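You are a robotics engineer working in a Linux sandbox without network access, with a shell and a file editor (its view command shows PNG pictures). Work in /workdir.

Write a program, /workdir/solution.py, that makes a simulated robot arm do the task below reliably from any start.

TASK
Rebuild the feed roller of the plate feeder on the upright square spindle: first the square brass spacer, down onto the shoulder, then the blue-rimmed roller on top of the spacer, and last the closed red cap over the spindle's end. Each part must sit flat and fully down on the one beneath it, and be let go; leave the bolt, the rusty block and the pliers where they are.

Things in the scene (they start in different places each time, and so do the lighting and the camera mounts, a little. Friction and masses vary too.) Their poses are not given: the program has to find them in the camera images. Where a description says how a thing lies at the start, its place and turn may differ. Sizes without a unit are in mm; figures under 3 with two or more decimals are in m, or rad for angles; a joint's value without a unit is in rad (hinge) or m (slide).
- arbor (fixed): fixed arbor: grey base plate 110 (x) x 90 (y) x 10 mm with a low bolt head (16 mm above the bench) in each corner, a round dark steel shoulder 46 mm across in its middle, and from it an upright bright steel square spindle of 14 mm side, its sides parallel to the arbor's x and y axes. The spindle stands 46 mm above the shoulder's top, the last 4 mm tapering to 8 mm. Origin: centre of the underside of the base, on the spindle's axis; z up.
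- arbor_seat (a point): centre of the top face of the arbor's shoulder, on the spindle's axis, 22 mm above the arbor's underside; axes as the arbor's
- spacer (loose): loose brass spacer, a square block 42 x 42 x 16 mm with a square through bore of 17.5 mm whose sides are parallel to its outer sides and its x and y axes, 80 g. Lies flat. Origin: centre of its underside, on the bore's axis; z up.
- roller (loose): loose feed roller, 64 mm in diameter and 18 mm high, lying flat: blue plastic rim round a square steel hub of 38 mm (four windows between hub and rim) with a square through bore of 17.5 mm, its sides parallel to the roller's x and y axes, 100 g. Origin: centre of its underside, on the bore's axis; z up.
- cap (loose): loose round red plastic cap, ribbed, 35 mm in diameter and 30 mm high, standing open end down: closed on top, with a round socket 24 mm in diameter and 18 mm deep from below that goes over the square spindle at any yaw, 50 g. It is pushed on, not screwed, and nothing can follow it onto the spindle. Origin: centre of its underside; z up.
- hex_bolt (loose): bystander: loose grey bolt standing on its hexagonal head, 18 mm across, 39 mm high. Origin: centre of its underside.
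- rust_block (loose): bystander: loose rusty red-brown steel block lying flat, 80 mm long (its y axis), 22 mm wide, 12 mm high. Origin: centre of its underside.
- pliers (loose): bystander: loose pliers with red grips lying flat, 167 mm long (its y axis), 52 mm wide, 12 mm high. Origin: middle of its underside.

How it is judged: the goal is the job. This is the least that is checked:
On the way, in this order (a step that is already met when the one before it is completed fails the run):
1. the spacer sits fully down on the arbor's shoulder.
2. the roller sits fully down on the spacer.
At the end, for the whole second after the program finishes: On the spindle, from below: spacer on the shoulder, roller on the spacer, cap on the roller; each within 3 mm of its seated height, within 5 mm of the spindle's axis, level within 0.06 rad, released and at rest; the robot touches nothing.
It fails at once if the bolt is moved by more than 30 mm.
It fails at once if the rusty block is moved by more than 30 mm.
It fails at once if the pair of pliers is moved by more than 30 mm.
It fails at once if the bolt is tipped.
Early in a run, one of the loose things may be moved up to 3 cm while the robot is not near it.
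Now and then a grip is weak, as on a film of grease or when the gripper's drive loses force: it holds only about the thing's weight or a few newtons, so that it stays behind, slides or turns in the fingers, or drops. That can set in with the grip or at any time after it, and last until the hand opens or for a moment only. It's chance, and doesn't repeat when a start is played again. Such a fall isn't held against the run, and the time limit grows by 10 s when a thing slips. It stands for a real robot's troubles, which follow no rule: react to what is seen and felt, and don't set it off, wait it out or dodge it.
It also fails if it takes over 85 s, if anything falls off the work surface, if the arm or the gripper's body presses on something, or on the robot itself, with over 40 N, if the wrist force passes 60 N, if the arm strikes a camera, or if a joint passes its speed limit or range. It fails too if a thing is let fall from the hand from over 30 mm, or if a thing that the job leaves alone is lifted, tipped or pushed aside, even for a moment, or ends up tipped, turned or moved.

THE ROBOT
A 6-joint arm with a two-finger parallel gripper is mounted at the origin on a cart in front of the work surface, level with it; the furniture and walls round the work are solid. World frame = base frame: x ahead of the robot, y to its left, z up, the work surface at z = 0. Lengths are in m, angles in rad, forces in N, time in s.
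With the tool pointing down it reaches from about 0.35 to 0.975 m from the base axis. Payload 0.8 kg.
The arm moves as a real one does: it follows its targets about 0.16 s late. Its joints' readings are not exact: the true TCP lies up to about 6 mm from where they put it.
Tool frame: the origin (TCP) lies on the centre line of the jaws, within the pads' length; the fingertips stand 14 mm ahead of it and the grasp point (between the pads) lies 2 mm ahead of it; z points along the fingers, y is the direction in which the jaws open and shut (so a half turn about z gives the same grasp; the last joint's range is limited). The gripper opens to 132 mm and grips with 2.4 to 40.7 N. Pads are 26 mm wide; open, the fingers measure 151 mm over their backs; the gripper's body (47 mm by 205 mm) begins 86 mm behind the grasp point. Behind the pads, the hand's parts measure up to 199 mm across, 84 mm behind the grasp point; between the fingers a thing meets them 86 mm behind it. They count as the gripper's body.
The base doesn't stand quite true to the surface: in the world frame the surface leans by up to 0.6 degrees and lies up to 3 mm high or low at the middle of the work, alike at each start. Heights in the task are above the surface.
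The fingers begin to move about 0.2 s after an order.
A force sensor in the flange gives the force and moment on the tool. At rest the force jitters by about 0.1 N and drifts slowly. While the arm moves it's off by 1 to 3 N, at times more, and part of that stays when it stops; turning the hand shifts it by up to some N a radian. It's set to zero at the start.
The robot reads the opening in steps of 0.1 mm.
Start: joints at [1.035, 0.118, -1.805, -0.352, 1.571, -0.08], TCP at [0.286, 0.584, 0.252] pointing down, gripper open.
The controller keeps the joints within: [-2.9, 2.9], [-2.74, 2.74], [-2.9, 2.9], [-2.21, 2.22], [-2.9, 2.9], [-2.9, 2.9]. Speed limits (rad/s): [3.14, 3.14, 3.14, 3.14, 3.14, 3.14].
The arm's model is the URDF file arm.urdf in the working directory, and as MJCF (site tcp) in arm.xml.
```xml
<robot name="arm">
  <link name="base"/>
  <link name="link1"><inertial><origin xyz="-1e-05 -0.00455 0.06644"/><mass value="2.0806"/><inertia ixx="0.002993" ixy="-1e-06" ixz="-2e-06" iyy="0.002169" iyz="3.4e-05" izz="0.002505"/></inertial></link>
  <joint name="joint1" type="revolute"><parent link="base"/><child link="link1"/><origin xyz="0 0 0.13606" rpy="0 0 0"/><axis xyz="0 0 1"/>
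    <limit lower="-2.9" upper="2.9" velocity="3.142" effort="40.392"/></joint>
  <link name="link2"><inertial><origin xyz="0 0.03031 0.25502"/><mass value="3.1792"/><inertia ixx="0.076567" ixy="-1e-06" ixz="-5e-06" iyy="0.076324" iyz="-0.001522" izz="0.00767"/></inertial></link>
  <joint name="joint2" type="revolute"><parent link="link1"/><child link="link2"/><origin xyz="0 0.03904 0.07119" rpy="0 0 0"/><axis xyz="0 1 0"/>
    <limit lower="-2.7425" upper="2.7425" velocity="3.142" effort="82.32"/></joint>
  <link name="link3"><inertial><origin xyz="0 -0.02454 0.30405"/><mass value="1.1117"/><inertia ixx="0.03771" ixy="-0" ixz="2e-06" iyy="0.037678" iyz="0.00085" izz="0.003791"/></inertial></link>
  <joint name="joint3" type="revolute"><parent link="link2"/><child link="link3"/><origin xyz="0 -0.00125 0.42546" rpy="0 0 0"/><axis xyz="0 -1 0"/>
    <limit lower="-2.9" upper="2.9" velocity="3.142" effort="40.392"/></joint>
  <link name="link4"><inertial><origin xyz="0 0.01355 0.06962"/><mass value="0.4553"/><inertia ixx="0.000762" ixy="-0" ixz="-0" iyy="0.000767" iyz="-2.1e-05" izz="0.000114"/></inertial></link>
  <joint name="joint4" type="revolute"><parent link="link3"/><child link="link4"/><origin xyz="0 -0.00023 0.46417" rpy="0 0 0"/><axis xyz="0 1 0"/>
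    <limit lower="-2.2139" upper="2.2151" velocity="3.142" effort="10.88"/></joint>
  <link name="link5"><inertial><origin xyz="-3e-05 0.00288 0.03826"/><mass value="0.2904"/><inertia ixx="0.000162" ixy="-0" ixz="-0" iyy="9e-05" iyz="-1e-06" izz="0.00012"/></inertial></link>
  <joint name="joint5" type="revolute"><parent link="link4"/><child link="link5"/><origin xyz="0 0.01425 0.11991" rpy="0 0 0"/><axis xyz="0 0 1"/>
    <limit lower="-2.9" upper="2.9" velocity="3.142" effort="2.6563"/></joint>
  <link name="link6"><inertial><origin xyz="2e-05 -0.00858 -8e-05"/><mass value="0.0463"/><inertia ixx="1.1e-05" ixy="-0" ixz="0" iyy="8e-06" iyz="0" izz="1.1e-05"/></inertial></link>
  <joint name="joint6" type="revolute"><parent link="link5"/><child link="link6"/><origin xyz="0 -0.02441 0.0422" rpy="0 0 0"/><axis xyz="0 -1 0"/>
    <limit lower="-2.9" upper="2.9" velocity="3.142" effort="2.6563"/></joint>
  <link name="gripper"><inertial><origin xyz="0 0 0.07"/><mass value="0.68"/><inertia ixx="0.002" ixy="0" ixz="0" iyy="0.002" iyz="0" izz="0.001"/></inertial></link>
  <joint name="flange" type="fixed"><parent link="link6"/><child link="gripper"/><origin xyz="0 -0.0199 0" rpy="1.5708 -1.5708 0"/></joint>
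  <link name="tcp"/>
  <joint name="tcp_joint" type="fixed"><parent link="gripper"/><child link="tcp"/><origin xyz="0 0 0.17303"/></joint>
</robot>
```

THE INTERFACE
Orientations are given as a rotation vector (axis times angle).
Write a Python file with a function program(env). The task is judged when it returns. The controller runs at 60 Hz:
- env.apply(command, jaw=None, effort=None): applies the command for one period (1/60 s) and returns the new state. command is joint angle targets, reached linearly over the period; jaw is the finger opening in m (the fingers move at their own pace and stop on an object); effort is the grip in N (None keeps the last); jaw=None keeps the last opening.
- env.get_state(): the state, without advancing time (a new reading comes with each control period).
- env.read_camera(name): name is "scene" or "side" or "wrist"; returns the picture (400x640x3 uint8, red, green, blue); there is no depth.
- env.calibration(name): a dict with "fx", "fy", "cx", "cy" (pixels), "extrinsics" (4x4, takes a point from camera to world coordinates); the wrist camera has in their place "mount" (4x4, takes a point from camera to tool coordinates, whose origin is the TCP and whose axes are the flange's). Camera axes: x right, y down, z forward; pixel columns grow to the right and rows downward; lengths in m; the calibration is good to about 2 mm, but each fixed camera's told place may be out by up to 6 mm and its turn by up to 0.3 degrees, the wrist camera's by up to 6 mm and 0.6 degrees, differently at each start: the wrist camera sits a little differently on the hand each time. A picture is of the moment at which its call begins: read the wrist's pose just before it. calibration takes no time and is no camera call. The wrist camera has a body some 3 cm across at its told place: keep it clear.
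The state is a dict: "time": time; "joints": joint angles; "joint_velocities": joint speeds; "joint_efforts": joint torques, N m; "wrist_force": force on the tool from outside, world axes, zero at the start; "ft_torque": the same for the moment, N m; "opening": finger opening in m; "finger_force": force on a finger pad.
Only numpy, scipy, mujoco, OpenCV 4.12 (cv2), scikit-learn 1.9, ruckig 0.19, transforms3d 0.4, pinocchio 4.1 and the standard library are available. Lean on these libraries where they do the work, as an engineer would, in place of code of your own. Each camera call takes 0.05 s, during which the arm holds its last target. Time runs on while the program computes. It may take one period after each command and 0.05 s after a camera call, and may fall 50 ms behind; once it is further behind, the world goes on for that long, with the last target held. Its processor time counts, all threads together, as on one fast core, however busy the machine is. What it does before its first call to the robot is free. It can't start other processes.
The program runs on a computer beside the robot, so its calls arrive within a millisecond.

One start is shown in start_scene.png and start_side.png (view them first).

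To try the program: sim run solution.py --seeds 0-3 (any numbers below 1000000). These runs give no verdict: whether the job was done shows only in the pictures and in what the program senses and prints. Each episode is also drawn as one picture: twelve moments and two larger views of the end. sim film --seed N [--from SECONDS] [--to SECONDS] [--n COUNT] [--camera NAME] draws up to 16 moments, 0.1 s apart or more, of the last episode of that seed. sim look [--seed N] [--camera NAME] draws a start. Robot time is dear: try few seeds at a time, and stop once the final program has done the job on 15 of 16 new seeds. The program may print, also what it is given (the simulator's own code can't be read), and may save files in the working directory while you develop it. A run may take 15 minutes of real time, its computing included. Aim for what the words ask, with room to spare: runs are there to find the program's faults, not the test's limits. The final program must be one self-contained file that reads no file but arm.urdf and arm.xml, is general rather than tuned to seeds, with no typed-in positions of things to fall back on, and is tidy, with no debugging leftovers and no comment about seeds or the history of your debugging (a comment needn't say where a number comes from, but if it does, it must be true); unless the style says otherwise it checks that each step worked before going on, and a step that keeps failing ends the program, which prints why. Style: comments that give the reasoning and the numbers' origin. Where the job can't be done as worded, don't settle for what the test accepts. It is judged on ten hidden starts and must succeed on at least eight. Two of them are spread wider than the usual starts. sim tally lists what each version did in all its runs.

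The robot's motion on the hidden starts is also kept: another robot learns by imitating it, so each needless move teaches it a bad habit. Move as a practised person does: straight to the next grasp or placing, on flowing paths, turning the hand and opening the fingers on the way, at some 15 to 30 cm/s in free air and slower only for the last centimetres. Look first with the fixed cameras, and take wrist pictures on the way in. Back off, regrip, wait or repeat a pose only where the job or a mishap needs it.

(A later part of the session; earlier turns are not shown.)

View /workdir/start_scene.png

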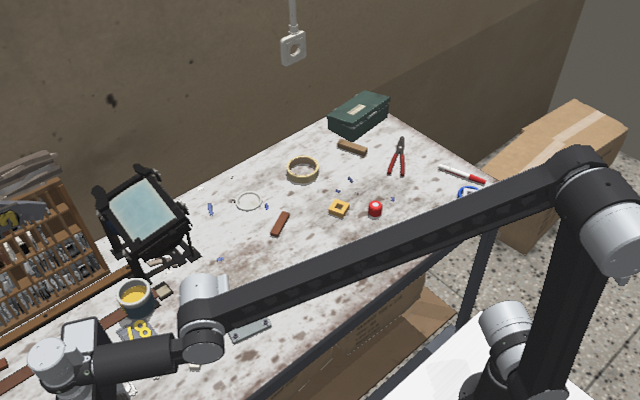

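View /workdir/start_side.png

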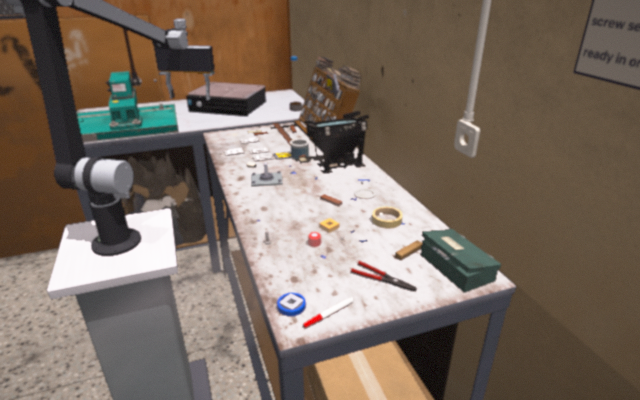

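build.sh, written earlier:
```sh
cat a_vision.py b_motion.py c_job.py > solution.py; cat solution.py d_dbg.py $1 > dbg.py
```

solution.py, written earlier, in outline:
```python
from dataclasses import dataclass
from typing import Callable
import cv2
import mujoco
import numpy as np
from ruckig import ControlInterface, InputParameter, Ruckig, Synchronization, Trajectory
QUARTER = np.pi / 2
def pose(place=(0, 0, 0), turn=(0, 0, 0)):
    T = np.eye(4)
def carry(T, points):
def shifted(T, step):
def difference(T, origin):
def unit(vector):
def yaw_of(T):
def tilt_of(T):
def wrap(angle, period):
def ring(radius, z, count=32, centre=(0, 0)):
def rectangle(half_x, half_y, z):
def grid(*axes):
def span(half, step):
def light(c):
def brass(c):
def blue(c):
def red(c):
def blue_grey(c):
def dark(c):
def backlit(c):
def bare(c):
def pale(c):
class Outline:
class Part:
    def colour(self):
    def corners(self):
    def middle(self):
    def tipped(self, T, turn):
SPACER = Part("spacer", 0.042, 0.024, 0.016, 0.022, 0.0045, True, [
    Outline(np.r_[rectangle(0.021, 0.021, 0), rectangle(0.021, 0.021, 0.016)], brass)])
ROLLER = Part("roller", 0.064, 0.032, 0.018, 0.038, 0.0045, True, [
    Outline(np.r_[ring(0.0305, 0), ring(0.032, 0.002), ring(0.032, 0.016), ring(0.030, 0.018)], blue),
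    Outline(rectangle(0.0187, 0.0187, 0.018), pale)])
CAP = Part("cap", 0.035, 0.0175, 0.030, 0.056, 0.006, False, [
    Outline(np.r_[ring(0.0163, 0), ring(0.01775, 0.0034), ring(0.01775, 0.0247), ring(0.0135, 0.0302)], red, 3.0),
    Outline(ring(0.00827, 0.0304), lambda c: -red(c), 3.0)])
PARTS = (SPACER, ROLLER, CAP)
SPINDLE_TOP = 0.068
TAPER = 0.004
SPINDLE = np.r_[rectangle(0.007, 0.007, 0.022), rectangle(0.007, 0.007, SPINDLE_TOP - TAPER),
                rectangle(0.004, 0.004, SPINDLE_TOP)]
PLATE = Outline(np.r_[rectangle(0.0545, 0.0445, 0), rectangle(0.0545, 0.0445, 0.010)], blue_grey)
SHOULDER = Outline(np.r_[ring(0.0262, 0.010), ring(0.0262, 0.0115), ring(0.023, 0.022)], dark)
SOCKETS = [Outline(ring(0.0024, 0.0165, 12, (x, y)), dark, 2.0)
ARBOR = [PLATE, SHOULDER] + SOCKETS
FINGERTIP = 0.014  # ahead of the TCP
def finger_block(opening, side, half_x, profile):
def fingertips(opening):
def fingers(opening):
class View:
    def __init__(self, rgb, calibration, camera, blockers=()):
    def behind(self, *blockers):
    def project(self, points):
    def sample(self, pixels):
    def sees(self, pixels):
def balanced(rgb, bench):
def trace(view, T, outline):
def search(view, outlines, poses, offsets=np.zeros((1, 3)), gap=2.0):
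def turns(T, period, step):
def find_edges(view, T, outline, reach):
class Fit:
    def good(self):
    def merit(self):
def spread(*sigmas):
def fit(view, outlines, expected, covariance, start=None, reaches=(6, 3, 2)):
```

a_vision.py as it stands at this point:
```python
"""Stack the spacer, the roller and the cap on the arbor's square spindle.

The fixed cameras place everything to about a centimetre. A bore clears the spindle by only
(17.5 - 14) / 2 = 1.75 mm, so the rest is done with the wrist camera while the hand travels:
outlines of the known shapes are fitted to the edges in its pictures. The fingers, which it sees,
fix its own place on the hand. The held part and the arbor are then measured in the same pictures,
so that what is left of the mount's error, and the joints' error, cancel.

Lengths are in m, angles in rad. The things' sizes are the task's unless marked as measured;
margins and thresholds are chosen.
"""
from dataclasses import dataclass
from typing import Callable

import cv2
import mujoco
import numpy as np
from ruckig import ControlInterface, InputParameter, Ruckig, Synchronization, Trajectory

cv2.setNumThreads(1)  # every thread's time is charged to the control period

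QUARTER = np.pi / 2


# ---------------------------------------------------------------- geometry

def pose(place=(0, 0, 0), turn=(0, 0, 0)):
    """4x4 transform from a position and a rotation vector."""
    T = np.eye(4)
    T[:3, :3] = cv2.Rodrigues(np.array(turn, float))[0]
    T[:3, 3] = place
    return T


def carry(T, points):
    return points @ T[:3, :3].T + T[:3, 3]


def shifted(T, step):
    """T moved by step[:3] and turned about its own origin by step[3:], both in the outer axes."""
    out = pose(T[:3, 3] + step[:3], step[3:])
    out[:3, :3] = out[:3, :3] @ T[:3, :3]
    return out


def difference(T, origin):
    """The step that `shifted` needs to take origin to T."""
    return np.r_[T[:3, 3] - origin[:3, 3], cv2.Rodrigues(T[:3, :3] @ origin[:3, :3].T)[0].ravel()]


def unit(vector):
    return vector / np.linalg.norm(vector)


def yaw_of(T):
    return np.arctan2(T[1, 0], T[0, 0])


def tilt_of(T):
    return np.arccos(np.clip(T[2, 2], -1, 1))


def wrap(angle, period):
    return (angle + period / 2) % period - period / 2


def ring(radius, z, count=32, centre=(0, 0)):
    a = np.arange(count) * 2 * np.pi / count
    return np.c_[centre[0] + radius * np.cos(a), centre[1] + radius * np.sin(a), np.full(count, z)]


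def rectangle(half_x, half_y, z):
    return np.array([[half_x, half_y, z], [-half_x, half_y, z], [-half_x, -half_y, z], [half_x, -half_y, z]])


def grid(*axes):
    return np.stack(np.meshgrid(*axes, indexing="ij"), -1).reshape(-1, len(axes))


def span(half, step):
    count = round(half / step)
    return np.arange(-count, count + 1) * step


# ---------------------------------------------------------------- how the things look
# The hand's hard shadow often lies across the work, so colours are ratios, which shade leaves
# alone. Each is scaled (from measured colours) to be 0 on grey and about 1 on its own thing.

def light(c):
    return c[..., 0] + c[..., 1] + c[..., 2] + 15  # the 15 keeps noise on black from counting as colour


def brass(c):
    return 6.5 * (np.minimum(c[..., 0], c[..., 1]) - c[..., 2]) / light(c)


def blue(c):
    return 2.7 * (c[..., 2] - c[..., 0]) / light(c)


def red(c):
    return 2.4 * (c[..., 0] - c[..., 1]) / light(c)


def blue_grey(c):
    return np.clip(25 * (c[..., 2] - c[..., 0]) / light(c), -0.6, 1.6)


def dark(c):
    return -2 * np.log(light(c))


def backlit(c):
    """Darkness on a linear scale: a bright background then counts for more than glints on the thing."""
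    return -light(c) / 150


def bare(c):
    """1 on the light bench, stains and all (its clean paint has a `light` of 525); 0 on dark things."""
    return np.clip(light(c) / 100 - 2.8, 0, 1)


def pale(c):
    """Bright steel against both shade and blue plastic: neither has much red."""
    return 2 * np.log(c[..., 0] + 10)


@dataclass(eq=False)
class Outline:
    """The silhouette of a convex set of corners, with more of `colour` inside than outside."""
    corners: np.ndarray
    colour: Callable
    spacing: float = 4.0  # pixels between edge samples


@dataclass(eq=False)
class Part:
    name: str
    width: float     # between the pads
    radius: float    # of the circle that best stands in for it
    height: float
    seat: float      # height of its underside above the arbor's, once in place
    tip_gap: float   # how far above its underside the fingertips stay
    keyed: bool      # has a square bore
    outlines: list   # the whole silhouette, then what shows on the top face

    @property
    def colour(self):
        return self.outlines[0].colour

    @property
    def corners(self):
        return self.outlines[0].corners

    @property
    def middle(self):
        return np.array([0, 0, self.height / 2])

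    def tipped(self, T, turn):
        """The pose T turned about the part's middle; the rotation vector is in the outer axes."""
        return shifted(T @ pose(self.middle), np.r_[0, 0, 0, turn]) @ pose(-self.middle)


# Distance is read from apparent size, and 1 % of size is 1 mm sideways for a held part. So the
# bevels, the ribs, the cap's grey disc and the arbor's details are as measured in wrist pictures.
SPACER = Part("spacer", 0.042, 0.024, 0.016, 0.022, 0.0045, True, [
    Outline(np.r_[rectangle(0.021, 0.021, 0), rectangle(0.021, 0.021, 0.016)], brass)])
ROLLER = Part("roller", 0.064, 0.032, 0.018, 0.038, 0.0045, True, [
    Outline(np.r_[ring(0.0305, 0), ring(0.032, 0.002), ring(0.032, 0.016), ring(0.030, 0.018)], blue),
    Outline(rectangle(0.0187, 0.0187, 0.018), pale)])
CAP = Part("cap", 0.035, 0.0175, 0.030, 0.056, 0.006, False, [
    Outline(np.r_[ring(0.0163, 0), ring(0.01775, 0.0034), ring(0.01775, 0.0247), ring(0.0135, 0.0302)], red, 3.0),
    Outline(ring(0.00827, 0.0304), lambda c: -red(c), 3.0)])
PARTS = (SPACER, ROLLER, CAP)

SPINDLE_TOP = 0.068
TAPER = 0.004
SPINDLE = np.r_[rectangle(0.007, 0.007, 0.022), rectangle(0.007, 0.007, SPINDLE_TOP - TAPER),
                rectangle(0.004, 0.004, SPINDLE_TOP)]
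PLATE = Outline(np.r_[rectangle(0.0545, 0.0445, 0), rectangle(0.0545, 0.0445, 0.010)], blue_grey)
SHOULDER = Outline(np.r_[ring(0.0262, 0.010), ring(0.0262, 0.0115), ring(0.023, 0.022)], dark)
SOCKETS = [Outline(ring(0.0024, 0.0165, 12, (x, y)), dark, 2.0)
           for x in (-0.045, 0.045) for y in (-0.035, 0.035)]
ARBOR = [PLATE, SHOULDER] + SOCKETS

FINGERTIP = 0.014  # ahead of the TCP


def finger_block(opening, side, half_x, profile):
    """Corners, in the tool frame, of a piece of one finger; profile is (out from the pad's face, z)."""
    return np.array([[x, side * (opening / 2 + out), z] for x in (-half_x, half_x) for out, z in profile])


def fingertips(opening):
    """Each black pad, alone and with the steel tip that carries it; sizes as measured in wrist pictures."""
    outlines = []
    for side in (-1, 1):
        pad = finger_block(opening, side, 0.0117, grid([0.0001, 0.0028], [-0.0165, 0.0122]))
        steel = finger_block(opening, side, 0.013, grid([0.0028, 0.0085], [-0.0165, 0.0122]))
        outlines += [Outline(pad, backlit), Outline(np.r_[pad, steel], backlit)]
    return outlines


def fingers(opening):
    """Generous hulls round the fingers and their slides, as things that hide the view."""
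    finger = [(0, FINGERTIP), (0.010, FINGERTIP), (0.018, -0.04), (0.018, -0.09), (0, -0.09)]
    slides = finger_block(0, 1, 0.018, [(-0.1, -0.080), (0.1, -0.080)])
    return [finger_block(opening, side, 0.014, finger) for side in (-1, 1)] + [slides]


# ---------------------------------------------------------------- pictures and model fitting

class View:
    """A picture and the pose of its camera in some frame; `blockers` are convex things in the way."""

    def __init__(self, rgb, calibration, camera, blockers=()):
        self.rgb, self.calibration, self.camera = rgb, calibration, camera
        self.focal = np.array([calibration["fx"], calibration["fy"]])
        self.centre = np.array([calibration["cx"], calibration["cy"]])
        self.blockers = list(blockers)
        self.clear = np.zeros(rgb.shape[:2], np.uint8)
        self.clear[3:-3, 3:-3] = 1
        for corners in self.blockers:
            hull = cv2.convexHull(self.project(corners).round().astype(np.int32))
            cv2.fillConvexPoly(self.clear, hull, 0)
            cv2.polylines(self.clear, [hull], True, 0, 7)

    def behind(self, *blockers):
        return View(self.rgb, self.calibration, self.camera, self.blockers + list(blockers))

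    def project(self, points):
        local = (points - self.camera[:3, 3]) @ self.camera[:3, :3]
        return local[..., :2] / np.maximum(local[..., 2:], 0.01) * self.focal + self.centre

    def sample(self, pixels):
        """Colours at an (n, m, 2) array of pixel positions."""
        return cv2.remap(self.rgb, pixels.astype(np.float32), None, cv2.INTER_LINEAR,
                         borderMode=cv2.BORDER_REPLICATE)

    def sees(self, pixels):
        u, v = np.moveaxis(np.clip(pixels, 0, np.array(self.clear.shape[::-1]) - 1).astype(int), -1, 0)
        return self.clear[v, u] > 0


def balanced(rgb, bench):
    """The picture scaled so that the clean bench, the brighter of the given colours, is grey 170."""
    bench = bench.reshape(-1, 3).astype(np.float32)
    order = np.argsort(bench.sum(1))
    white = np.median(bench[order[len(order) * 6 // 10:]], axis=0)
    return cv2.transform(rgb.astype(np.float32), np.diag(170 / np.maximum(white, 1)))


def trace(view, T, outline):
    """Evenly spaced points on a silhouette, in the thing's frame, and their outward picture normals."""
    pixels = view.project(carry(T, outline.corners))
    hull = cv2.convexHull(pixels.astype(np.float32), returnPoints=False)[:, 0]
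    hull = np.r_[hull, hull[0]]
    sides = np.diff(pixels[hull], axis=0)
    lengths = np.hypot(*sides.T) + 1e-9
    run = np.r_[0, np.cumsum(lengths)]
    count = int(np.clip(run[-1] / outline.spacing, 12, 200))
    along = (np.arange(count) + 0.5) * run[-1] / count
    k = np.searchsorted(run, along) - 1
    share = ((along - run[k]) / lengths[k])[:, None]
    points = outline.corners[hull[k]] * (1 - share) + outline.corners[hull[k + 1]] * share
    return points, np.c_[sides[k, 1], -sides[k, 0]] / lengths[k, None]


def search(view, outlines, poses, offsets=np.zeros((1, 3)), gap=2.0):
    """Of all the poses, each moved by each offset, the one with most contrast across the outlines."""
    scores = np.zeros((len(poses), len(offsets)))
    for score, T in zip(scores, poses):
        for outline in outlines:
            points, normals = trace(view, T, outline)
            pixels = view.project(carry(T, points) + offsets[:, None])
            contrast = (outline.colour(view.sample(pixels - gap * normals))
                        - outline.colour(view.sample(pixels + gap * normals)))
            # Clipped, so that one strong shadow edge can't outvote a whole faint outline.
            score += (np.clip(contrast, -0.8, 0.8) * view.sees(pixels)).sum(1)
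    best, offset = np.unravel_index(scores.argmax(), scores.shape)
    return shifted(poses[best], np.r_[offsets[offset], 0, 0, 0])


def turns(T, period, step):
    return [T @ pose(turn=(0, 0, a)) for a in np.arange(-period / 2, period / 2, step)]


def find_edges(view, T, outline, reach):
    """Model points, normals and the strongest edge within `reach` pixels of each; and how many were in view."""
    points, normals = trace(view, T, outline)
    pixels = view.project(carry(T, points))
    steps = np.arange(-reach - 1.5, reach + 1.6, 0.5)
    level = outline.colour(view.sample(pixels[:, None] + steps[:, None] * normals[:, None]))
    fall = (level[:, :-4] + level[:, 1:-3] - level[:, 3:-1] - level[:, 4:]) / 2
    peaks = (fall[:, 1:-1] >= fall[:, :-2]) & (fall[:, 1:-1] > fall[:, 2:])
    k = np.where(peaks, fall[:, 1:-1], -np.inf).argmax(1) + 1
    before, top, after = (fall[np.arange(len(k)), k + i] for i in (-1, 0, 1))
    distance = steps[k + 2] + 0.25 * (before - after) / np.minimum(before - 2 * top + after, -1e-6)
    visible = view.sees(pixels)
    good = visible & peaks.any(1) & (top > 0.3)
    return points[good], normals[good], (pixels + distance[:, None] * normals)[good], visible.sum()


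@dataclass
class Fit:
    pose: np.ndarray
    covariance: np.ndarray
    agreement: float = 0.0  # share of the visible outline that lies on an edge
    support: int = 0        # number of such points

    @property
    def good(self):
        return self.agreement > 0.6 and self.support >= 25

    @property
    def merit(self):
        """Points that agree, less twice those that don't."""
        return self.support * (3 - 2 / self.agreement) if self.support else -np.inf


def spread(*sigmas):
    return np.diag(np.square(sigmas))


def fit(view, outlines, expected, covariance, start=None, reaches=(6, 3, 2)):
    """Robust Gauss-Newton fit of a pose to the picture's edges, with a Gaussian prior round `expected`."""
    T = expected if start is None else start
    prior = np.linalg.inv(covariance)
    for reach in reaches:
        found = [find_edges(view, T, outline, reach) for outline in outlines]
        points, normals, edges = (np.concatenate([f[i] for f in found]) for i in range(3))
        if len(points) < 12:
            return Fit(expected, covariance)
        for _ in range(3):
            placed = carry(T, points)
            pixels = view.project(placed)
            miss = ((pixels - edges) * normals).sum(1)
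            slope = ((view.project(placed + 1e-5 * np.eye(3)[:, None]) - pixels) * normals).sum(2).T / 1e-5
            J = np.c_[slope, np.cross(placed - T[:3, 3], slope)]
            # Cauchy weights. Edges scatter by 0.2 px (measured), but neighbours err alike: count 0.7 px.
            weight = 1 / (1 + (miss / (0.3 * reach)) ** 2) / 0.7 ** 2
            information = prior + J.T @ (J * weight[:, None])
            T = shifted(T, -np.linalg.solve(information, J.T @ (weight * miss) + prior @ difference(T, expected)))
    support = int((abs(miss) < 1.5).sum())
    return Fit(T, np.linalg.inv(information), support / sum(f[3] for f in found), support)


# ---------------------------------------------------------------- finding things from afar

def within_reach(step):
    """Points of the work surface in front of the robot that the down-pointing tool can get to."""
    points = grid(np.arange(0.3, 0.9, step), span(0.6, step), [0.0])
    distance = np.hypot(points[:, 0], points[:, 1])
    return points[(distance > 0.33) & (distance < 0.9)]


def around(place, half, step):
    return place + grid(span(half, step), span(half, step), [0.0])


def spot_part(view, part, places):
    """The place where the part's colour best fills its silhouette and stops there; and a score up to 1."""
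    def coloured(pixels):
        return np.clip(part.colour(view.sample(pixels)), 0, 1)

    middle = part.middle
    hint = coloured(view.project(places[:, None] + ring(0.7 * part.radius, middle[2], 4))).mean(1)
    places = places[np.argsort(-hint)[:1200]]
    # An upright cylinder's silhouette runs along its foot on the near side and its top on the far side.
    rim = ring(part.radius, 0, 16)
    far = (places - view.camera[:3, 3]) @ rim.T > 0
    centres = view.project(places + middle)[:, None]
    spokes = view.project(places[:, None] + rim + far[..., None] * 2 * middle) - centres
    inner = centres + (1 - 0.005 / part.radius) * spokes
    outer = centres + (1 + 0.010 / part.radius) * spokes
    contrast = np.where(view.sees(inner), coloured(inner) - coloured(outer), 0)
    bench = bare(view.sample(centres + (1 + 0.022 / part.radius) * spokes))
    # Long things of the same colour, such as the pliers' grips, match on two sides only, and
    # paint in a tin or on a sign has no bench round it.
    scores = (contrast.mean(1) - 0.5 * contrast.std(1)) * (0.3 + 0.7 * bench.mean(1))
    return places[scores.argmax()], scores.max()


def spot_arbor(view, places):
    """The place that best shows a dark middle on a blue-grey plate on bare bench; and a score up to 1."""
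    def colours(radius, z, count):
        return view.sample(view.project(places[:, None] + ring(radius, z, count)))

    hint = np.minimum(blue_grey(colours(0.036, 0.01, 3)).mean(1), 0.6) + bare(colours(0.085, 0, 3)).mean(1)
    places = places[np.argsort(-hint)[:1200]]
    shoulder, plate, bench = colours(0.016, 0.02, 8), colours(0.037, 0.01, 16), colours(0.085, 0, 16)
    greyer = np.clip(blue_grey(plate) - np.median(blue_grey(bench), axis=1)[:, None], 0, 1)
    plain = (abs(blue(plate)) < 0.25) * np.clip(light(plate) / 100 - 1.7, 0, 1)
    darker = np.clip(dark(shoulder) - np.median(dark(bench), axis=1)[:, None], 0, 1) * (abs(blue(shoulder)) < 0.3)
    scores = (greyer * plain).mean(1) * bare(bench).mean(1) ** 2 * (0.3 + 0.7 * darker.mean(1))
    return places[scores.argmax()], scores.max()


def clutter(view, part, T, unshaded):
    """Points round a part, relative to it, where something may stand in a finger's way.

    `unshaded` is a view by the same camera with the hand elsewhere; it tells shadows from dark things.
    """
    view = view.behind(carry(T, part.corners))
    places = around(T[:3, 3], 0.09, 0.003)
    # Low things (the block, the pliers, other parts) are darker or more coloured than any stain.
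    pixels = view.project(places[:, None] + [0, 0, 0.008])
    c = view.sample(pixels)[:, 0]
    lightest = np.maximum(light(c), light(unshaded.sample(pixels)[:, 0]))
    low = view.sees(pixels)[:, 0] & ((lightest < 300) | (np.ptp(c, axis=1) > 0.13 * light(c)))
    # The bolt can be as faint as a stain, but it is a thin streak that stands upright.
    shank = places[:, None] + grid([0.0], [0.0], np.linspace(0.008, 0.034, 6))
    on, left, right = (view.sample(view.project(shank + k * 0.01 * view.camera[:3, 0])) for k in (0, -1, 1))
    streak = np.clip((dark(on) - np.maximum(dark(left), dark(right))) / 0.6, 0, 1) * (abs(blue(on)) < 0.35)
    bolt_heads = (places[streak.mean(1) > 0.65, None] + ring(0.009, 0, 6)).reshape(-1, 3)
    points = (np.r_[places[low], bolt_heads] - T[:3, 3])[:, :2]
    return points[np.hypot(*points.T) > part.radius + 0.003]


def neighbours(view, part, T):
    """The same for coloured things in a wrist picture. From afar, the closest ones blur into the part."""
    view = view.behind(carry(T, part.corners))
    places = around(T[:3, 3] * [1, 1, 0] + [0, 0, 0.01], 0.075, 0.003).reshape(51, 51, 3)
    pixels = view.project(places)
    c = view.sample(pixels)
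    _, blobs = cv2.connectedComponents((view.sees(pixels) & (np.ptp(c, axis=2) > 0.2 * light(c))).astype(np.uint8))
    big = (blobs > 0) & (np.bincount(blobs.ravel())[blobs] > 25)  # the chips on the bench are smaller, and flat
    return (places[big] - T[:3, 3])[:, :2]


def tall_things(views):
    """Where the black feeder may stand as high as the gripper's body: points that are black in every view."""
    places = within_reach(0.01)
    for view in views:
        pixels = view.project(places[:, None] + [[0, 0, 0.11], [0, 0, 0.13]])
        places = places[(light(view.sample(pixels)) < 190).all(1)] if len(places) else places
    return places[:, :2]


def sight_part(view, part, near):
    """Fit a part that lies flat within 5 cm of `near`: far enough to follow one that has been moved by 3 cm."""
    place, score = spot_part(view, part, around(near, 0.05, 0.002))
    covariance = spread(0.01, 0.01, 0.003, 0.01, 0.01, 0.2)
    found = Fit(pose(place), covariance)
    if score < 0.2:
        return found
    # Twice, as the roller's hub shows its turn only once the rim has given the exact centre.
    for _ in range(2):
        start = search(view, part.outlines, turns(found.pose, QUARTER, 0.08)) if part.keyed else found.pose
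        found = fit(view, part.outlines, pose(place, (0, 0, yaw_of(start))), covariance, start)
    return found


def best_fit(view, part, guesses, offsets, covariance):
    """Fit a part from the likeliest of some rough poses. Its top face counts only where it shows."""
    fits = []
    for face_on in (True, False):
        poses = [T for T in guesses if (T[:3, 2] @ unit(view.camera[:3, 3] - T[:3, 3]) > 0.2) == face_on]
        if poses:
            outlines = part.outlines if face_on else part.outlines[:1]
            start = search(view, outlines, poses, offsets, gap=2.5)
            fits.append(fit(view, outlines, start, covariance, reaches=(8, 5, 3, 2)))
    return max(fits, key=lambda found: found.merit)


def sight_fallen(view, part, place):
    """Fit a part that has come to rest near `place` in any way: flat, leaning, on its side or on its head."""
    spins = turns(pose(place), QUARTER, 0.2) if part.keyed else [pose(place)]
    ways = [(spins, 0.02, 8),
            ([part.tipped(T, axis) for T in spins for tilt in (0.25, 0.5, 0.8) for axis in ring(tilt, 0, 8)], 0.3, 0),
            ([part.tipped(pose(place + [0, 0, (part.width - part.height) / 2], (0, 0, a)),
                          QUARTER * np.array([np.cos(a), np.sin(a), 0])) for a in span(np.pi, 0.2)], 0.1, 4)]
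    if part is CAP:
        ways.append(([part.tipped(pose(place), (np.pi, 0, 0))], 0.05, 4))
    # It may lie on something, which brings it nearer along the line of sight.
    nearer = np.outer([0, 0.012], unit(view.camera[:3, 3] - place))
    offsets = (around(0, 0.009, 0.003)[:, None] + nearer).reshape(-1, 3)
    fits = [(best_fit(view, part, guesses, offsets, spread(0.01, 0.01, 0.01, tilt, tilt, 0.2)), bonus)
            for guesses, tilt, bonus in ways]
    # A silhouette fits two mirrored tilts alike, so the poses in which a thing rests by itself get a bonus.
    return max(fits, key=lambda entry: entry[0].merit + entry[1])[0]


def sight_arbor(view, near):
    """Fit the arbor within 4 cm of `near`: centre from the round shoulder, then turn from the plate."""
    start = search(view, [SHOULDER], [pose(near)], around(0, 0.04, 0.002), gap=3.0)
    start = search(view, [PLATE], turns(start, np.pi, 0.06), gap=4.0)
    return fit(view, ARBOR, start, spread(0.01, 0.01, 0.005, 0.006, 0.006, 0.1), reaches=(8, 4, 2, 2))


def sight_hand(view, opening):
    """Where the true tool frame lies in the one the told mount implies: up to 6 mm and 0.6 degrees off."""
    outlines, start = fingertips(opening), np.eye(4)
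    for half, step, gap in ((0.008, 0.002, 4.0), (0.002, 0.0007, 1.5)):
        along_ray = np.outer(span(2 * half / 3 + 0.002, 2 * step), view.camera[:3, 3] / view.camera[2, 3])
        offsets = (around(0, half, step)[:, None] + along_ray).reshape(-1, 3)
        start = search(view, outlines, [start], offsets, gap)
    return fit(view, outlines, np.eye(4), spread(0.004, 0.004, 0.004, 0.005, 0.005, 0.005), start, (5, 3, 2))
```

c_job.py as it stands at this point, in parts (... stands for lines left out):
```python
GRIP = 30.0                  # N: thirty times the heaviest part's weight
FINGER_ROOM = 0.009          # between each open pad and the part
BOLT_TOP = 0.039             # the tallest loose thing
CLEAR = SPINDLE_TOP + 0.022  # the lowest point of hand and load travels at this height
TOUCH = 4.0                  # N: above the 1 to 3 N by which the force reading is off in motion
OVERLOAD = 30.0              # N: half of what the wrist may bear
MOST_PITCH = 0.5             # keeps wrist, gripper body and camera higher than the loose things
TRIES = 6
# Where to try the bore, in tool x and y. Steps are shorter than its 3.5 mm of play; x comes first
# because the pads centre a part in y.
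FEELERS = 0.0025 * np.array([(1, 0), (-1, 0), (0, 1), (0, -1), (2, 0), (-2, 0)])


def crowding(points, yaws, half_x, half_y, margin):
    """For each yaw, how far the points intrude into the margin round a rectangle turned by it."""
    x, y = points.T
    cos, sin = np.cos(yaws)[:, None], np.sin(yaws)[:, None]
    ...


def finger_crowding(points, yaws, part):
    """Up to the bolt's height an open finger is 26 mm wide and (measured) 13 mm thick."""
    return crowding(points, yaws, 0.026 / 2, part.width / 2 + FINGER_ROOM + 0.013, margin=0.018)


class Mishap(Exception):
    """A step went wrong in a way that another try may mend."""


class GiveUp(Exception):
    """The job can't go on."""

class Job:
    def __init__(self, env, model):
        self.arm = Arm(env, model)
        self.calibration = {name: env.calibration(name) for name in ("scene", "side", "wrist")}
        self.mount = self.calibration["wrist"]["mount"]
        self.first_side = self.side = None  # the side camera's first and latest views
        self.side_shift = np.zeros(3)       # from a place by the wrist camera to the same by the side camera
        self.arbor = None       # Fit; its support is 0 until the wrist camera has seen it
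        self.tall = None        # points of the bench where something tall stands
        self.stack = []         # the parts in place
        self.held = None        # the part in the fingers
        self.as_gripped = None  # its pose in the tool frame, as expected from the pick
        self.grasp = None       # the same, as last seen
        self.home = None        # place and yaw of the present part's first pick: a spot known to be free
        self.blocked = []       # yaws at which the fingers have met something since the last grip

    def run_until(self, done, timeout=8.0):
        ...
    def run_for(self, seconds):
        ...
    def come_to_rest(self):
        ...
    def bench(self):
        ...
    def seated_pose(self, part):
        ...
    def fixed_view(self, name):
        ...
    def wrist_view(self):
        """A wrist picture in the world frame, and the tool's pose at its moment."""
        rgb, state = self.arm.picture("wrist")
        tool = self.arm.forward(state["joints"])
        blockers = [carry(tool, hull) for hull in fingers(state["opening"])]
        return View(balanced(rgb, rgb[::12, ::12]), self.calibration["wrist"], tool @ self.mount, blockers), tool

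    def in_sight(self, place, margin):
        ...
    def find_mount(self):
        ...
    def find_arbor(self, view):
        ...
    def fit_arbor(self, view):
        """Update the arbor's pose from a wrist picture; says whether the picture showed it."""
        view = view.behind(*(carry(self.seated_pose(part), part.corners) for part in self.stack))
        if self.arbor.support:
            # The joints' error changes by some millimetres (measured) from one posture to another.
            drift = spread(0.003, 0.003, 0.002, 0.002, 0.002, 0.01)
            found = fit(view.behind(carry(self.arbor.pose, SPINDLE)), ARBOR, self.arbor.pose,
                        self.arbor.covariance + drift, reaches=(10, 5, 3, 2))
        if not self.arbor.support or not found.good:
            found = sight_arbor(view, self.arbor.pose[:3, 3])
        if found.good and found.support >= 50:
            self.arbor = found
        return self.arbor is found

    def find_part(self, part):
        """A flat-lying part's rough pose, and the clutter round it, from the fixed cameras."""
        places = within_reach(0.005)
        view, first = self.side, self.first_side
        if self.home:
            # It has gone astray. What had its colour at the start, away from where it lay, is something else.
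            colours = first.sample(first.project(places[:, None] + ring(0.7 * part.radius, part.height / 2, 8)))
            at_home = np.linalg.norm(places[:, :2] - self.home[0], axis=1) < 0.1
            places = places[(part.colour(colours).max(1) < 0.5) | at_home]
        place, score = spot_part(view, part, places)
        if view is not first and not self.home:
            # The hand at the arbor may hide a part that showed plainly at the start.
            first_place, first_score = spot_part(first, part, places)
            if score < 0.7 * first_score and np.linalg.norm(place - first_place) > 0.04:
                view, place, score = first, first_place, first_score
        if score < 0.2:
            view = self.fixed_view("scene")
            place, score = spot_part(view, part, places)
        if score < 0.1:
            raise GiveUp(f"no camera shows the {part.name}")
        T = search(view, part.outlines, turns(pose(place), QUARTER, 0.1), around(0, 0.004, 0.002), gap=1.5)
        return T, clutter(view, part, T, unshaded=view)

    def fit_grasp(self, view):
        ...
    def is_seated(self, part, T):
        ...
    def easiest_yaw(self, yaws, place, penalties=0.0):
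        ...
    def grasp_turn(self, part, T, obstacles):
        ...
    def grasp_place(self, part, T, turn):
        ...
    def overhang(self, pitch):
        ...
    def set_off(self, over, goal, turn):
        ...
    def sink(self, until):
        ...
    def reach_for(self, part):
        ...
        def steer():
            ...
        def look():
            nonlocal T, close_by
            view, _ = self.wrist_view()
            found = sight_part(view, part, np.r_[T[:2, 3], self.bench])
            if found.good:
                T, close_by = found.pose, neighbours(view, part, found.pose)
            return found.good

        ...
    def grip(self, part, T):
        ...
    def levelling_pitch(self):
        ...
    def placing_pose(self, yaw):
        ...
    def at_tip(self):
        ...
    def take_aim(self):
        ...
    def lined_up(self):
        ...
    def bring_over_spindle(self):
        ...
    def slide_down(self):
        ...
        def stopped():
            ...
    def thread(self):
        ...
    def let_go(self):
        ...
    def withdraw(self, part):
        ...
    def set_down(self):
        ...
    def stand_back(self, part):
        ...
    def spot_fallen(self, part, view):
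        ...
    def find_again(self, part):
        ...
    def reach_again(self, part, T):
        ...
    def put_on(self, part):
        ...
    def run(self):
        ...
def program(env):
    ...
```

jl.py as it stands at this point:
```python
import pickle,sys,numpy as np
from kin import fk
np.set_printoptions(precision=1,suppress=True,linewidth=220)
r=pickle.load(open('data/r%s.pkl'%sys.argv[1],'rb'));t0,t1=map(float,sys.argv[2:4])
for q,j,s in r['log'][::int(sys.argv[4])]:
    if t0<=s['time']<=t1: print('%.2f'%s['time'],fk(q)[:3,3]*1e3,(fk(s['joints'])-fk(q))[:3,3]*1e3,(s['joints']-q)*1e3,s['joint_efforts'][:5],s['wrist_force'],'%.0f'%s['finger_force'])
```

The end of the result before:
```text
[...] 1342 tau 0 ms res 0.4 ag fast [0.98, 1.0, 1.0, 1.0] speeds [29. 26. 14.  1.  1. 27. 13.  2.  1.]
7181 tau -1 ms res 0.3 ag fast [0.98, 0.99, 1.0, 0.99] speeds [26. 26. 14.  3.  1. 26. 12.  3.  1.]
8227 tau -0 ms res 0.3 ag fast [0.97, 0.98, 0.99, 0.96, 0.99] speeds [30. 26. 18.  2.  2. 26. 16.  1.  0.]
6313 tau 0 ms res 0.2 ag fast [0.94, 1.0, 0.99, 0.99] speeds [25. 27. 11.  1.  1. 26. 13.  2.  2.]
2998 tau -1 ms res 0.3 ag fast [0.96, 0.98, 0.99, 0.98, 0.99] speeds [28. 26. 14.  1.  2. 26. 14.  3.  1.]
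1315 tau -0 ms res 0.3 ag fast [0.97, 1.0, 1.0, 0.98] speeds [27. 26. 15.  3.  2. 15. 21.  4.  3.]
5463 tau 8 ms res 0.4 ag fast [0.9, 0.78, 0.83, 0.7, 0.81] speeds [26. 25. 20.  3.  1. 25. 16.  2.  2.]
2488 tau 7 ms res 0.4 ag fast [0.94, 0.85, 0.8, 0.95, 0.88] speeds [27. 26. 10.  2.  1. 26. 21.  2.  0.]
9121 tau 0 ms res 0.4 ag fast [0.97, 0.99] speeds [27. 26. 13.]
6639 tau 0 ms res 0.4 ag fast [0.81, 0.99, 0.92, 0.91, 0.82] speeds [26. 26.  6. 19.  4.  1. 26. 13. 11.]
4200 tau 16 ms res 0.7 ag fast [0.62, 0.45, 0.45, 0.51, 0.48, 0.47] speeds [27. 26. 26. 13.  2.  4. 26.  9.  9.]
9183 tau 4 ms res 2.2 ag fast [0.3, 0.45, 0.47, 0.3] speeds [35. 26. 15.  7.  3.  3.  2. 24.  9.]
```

```bash
cd /workdir && export OMP_NUM_THREADS=1 && mkdir -p bak && cp a_vision.py b_motion.py c_job.py bak/ && python - <<'E'
def sub(f,a,b):
    s=open(f).read(); assert s.count(a)==1,(f,a,s.count(a)); open(f,'w').write(s.replace(a,b))
V='a_vision.py';J='c_job.py'
sub(V,'''    """A picture and the pose of its camera in some frame; `blockers` are convex things in the way."""

    def __init__(self, rgb, calibration, camera, blockers=()):
        self.rgb, self.calibration, self.camera = rgb, calibration, camera
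''','''    """A picture and the pose of its camera in some frame.

    `blockers` are convex things in the way. `sweep` carries a point to the velocity it would have
    if it moved with the camera.
    """

    def __init__(self, rgb, calibration, camera, blockers=(), sweep=np.zeros((4, 4))):
        self.rgb, self.calibration, self.camera, self.sweep = rgb, calibration, camera, sweep
''')
sub(V,'self.blockers + list(blockers))','self.blockers + list(blockers), self.sweep)')
sub(V,'''    def sample(self, pixels):''','''    def flow(self, point):
        """How fast a fixed point crosses the picture, in pixels a second."""
        return np.linalg.norm(self.project(point - 1e-3 * carry(self.sweep, point)) - self.project(point)) / 1e-3

    def sample(self, pixels):''')
sub(V,'''def find_edges(view, T, outline, reach):
    """Model points, normals and the strongest edge within `reach` pixels of each; and how many were in view."""
    points, normals = trace(view, T, outline)
''','''def find_edges(view, T, outline, reach, grain):
    """Model points, normals and the strongest edge within `reach` grains of each; and how many were in view."""
    points, normals = trace(view, T, outline)
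''')
sub(V,'pixels[:, None] + steps[:, None] * normals[:, None]','pixels[:, None] + grain * steps[:, None] * normals[:, None]')
sub(V,'(pixels + distance[:, None] * normals)[good]','(pixels + grain * distance[:, None] * normals)[good]')
sub(V,'''def fit(view, outlines, expected, covariance, start=None, reaches=(6, 3, 2)):
    """Robust Gauss-Newton fit of a pose to the picture's edges, with a Gaussian prior round `expected`."""
    T = expected if start is None else start
    prior = np.linalg.inv(covariance)
    for reach in reaches:
        found = [find_edges(view, T, outline, reach) for outline in outlines]
        points, normals, edges = (np.concatenate([f[i] for f in found]) for i in range(3))
''','''def fit(view, outlines, expected, covariance, start=None, reaches=(6, 3, 2)):
    """Fit a pose to the picture's edges; to broader ones if the camera's motion may have smeared them."""
    start = expected if start is None else start
    found = fit_edges(view, outlines, expected, covariance, start, reaches, grain=1.0)
    grain = 0.04 * view.flow(start[:3, 3]) / 5  # a fifth of the smear in a long exposure of 0.04 s
    if found.good or grain < 1.3:
        return found
    return fit_edges(view, outlines, expected, covariance, start, [max(2, round(r / grain)) for r in reaches], grain)


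def fit_edges(view, outlines, expected, covariance, T, reaches, grain):
    """Robust Gauss-Newton steps from T, with a Gaussian prior round `expected`. `grain` pixels count as one."""
    prior = np.linalg.inv(covariance)
    for reach in reaches:
        found = [find_edges(view, T, outline, reach, grain) for outline in outlines]
        points, normals, edges = (np.concatenate([f[i] for f in found]) for i in range(3))
        normals /= grain
''')
sub(J,'''# Where to try the bore, in tool x and y. Steps are shorter than its 3.5 mm of play; x comes first
# because the pads centre a part in y.
FEELERS = 0.0025 * np.array([(1, 0),''','''# Where to try the bore again, in tool x and y from where a still picture puts it. Steps are
# shorter than its 3.5 mm of play; x comes first because the pads centre a part in y.
FEELERS = 0.0025 * np.array([(0, 0), (1, 0),''')
sub(J,'''class Mishap(Exception):''','''class Shutter:
    """Learns how much older a wrist picture is than its call: up to about 20 ms when it is blurred (measured).

    A fixed thing seems displaced by the camera's velocity times that delay, so the delay is the
    slope of a line through the places at which one thing is seen at different velocities.
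    """

    def __init__(self):
        self.delay = 0.0
        self.sightings = {}

    def learn(self, name, view, T):
        """Take in a thing's pose from the latest view; returns it corrected for the new estimate."""
        velocity, assumed = carry(view.sweep, T[:3, 3]), self.delay
        self.sightings.setdefault(name, []).append([velocity[:2], (T[:3, 3] + assumed * velocity)[:2]])
        velocities, places = np.concatenate([s - np.mean(s, 0) for s in self.sightings.values()]).swapaxes(0, 1)
        # The 0.04 m/s keeps the slope near 0 for as long as the velocities have hardly differed.
        self.delay = np.clip((velocities * places).sum() / ((velocities ** 2).sum() + 0.04 ** 2), 0, 0.03)
        return shifted(T, np.r_[(assumed - self.delay) * velocity, 0, 0, 0])


class Mishap(Exception):''')
sub(J,'''["mount"]
        self.first_side''','''["mount"]
        self.shutter = Shutter()
        self.first_side''')
sub(J,'''        tool = self.arm.forward(state["joints"])
        blockers = [carry(tool, hull) for hull in fingers(state["opening"])]
        return View(balanced(rgb, rgb[::12, ::12]), self.calibration["wrist"], tool @ self.mount, blockers), tool
''','''        speeds = np.array(state["joint_velocities"])
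        tool, next_tool = (self.arm.forward(state["joints"] + (t - self.shutter.delay) * speeds) for t in (0, 1e-3))
        sweep = (next_tool - tool) @ np.linalg.inv(tool) / 1e-3
        blockers = [carry(tool, hull) for hull in fingers(state["opening"])]
        rgb = balanced(rgb, rgb[::12, ::12])
        return View(rgb, self.calibration["wrist"], tool @ self.mount, blockers, sweep), tool
''')
sub(J,'''            self.arbor = found
''','''            found.pose = self.shutter.learn("arbor", view, found.pose)
            self.arbor = found
''')
sub(J,'''                T, close_by = found.pose, neighbours(view, part, found.pose)
''','''                T, close_by = self.shutter.learn(part.name, view, found.pose), neighbours(view, part, found.pose)
''')
E
sh build.sh; cat > t21.py <<'E'
# replay the recorded looks through the new fit + shutter
import pickle,sys,time,types
from solution import *
np.set_printoptions(precision=1,suppress=True,linewidth=220)
model=mujoco.MjModel.from_xml_path('arm.xml')
for tag in sys.argv[1:]:
    r=pickle.load(open('data/r%s.pkl'%tag,'rb'));print(tag)
    env=types.SimpleNamespace(get_state=lambda:r['log'][0][2],calibration=lambda n:r['cal_'+n]);j=Job(env,model)
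    def use(p): j.arm.picture=lambda c:(r['pics'][p][2],r['pics'][p][1])
    use(0);j.find_arbor(j.fixed_view('side'));use(2);j.find_mount()
    F={}
    for x in r['fits']: F.setdefault(x['pic'],{})[x['who']]=x
    def which(x): return SPACER if len(x['corners'][0])==8 else ROLLER if abs(x['corners'][0]).max()>.0315 else CAP
    for p,d in F.items():
        if 'best_fit' in d or 'sight_hand' in d: continue
        use(p);t=time.process_time();v,tool=j.wrist_view()
        if 'sight_part' in d:
            x=d['sight_part'];part=which(x);f=sight_part(v,part,np.r_[x['pose'][:2,3],j.bench]);T=j.shutter.learn(part.name,v,f.pose) if f.good else f.pose;n=part.name;ok=f.good
        else:
            x=d.get('sight_arbor') or d.get('fit_arbor')
            if not x: continue
            if 'fit_grasp' in d: g=d['fit_grasp'];part=which(g);j.stack=list(PARTS[:PARTS.index(part)]);v=v.behind(carry(tool@g['pose'],part.corners))
            ok=j.fit_arbor(v);f=j.arbor;T=f.pose@pose((0,0,.068));n='tip'
        print('  %5.1f %-6s v%2.0f'%(x['t'],n,100*np.linalg.norm(carry(v.sweep,T[:3,3]))),T[:3,3]*1e3,ok,'ag %.2f (was %.2f) delay %.0f cpu %.0f'%(f.agreement,x['ag'],j.shutter.delay*1e3,(time.process_time()-t)*1e3))
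E
python t21.py 9183 4200 2488 1315
```

```text
9183
    2.6 tip    v36 [544.7 223.3  65.9] True ag 0.95 (was 0.30) delay 0 cpu 27
    3.2 spacer v25 [ 521.4 -205.6   -4.7] True ag 1.00 (was 0.40) delay 0 cpu 17
    3.5 spacer v22 [ 521.3 -200.8   -0.8] True ag 1.00 (was 0.44) delay 16 cpu 16
    3.7 spacer v14 [ 519.8 -198.4    3. ] True ag 0.84 (was 0.84) delay 26 cpu 13
    4.5 spacer v13 [ 521.  -200.7    1.4] True ag 1.00 (was 1.00) delay 18 cpu 13
    7.2 tip    v26 [540.6 226.8  66.4] True ag 0.91 (was 0.45) delay 15 cpu 13
    7.7 tip    v15 [541.2 226.3  68.9] True ag 0.69 (was 0.68) delay 14 cpu 8
    8.1 tip    v 8 [541.3 225.8  69.4] True ag 0.97 (was 0.97) delay 14 cpu 7
    9.9 tip    v 3 [541.6 225.9  69.4] True ag 0.99 (was 0.99) delay 14 cpu 7
   12.5 tip    v 3 [541.7 225.7  69.5] True ag 1.00 (was 1.00) delay 14 cpu 8
   16.3 roller v17 [501.5  55.5  -2.1] True ag 0.73 (was 0.49) delay 14 cpu 23
   16.6 roller v23 [500.7  55.8  -3.1] True ag 0.86 (was 0.29) delay 14 cpu 23
   16.8 roller v12 [501.6  56.1  -1.2] True ag 0.67 (was 0.64) delay 14 cpu 19
   17.6 roller v12 [502.8  55.5   2. ] True ag 0.93 (was 0.91) delay 14 cpu 19
   19.4 tip    v24 [540.7 225.4  68.5] True ag 0.92 (was 0.47) delay 13 cpu 13
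   19.8 tip    v10 [541.1 225.9  69.2] True ag 0.76 (was 0.79) delay 13 cpu 8
   20.3 tip    v 3 [541.2 225.8  69.3] True ag 0.99 (was 0.99) delay 13 cpu 7
   24.3 cap    v26 [ 393.8 -209.1   -2.7] True ag 0.96 (was 0.38) delay 13 cpu 12
   24.6 cap    v26 [ 395.1 -207.7   -0.3] True ag 1.00 (was 0.27) delay 13 cpu 13
   24.9 cap    v22 [ 394.1 -207.6   -2.7] True ag 1.00 (was 0.33) delay 13 cpu 12
   25.1 cap    v 4 [ 395.3 -207.8    0.7] True ag 0.87 (was 0.87) delay 14 cpu 9
   25.8 cap    v14 [ 395.8 -207.6    2.1] True ag 0.89 (was 0.86) delay 14 cpu 10
   28.7 tip    v26 [540.6 224.7  69.5] True ag 0.89 (was 0.30) delay 13 cpu 12
   29.1 tip    v12 [541.  226.2  69.6] True ag 0.64 (was 0.62) delay 13 cpu 7
   29.6 tip    v 3 [540.9 225.6  69.2] True ag 0.96 (was 0.96) delay 13 cpu 7
4200
    1.9 tip    v28 [597.5 202.9  61.4] True ag 0.62 (was 0.62) delay 0 cpu 19
    3.0 spacer v30 [ 559.9 -186.    -7.3] True ag 0.93 (was 0.00) delay 0 cpu 12
    3.6 spacer v11 [ 556.6 -176.    -0.8] True ag 0.64 (was 0.53) delay 30 cpu 12
    3.8 spacer v 4 [ 558.5 -176.     0.3] True ag 0.99 (was 0.99) delay 30 cpu 12
    4.7 spacer v15 [ 559.7 -176.     2.7] True ag 1.00 (was 1.00) delay 30 cpu 12
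    7.2 tip    v26 [593.4 205.6  66.3] True ag 0.98 (was 0.45) delay 22 cpu 12
   22.5 tip    v26 [593.5 205.7  67.3] True ag 0.99 (was 0.45) delay 21 cpu 12
   22.9 tip    v13 [593.  206.1  68.5] True ag 0.73 (was 0.73) delay 21 cpu 7
   23.2 tip    v 4 [593.6 208.   69.1] True ag 0.96 (was 0.96) delay 21 cpu 6
   27.9 roller v26 [ 435.2 -183.9    0.9] True ag 0.76 (was 0.39) delay 21 cpu 21
   28.1 roller v19 [ 435.3 -183.3   -0.6] True ag 0.86 (was 0.38) delay 21 cpu 21
   28.3 roller v 1 [ 435.7 -184.1    2.6] True ag 0.86 (was 0.86) delay 21 cpu 18
   28.9 roller v12 [ 435.7 -184.     2.8] True ag 0.76 (was 0.76) delay 21 cpu 19
   31.7 tip    v26 [593.5 205.9  68.6] True ag 1.00 (was 0.51) delay 20 cpu 12
   32.1 tip    v10 [592.5 207.6  68.7] True ag 0.82 (was 0.81) delay 20 cpu 7
   39.2 tip    v 9 [592.3 208.5  68.3] True ag 0.80 (was 0.80) delay 20 cpu 7
   39.6 tip    v 7 [592.7 208.2  68.6] True ag 0.91 (was 0.91) delay 19 cpu 7
   40.1 tip    v 3 [593.3 208.   68.9] True ag 0.96 (was 0.96) delay 19 cpu 7
   45.2 cap    v 9 [ 573.1 -331.7    0.1] False ag 0.56 (was 0.58) delay 19 cpu 8
   45.4 cap    v 4 [ 573.3 -332.6    0.4] True ag 0.80 (was 0.78) delay 19 cpu 10
   46.0 cap    v10 [ 573.1 -332.5    0.3] True ag 0.80 (was 0.82) delay 19 cpu 9
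   49.2 tip    v26 [591.9 207.1  65. ] True ag 0.92 (was 0.10) delay 19 cpu 13
   67.4 tip    v26 [591.9 207.8  64.4] True ag 0.93 (was 0.14) delay 19 cpu 13
   67.9 tip    v14 [593.2 207.4  68. ] True ag 0.70 (was 0.70) delay 19 cpu 7
   68.4 tip    v 3 [593.3 208.2  69. ] True ag 0.91 (was 0.91) delay 19 cpu 7
2488
    1.6 tip    v27 [559.9 308.8  65.1] True ag 0.94 (was 0.94) delay 0 cpu 20
    3.0 spacer v25 [484.5 -87.5  -6.2] True ag 1.00 (was 1.00) delay 0 cpu 13
    3.6 spacer v10 [483.2 -83.8   0.8] True ag 0.99 (was 0.99) delay 15 cpu 13
    6.3 tip    v26 [558.3 311.1  68.2] True ag 0.85 (was 0.85) delay 8 cpu 8
    6.7 tip    v11 [558.3 310.8  69.2] True ag 0.99 (was 0.99) delay 7 cpu 7
    7.1 tip    v 4 [558.3 310.9  69.3] True ag 0.98 (was 0.98) delay 8 cpu 7
   12.3 roller v25 [ 397.4 -309.    -2. ] True ag 0.74 (was 0.74) delay 8 cpu 19
   12.6 roller v26 [ 397.  -308.8   -2.9] True ag 0.67 (was 0.67) delay 8 cpu 23
   13.2 roller v11 [ 397.8 -308.7    1.8] True ag 0.91 (was 0.92) delay 8 cpu 20
   16.9 tip    v26 [558.9 311.3  68.5] True ag 0.85 (was 0.80) delay 8 cpu 7
   17.3 tip    v19 [558.7 310.4  68.4] True ag 0.96 (was 0.95) delay 8 cpu 7
   17.8 tip    v 3 [558.5 310.6  69.7] True ag 0.93 (was 0.93) delay 8 cpu 7
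   22.0 cap    v26 [ 613.2 -177.4   -4.5] True ag 0.89 (was 0.90) delay 8 cpu 9
   22.3 cap    v27 [ 612.7 -176.    -4.7] True ag 0.81 (was 0.81) delay 8 cpu 9
   22.9 cap    v11 [ 613.5 -175.7    0.4] True ag 1.00 (was 1.00) delay 8 cpu 9
   25.9 tip    v26 [558.5 311.5  67.9] True ag 0.87 (was 0.88) delay 8 cpu 7
   26.4 tip    v14 [558.3 310.6  68.8] True ag 1.00 (was 1.00) delay 8 cpu 7
   26.9 tip    v 4 [558.2 311.1  69.4] True ag 0.97 (was 0.98) delay 8 cpu 7
1315
    1.9 tip    v27 [589.6 213.3  67.4] True ag 0.97 (was 0.97) delay 0 cpu 20
    3.0 spacer v26 [ 598.9 -140.3   -1. ] True ag 1.00 (was 1.00) delay 0 cpu 13
    3.3 spacer v25 [ 598.4 -139.6   -0.3] True ag 1.00 (was 1.00) delay 0 cpu 13
    3.9 spacer v10 [ 597.6 -139.3    0.8] True ag 1.00 (was 1.00) delay 3 cpu 13
    6.4 tip    v26 [588.5 213.1  68.5] True ag 1.00 (was 1.00) delay 0 cpu 8
    6.8 tip    v15 [588.7 213.5  69.2] True ag 1.00 (was 1.00) delay 0 cpu 7
    7.2 tip    v 3 [588.7 213.6  69.3] True ag 1.00 (was 1.00) delay 0 cpu 7
   10.6 roller v12 [573.8 102.1  -1. ] True ag 0.92 (was 0.91) delay 0 cpu 18
   10.9 roller v14 [574.3 103.    0.9] True ag 0.96 (was 0.96) delay 0 cpu 19
   11.6 roller v14 [574.4 102.7   1.2] True ag 0.92 (was 0.92) delay 0 cpu 20
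   13.1 tip    v19 [588.7 214.3  66.6] True ag 0.97 (was 0.97) delay 0 cpu 8
   13.6 tip    v21 [588.8 213.3  69.2] True ag 1.00 (was 1.00) delay 0 cpu 7
   14.0 tip    v 4 [588.7 213.6  69.3] True ag 1.00 (was 1.00) delay 0 cpu 7
   18.4 cap    v26 [ 588.7 -316.5    1.9] True ag 1.00 (was 1.00) delay 0 cpu 9
   18.6 cap    v27 [ 588.  -317.2    0. ] True ag 1.00 (was 1.00) delay 0 cpu 9
   19.2 cap    v10 [ 587.6 -317.     0.5] True ag 1.00 (was 1.00) delay 0 cpu 9
   22.4 tip    v26 [588.8 213.5  68.5] True ag 0.99 (was 0.98) delay 0 cpu 8
   22.9 tip    v15 [588.9 213.7  69.5] True ag 0.98 (was 0.98) delay 0 cpu 7
   23.3 tip    v 3 [588.8 213.7  69.4] True ag 0.99 (was 0.99) delay 0 cpu 7
```

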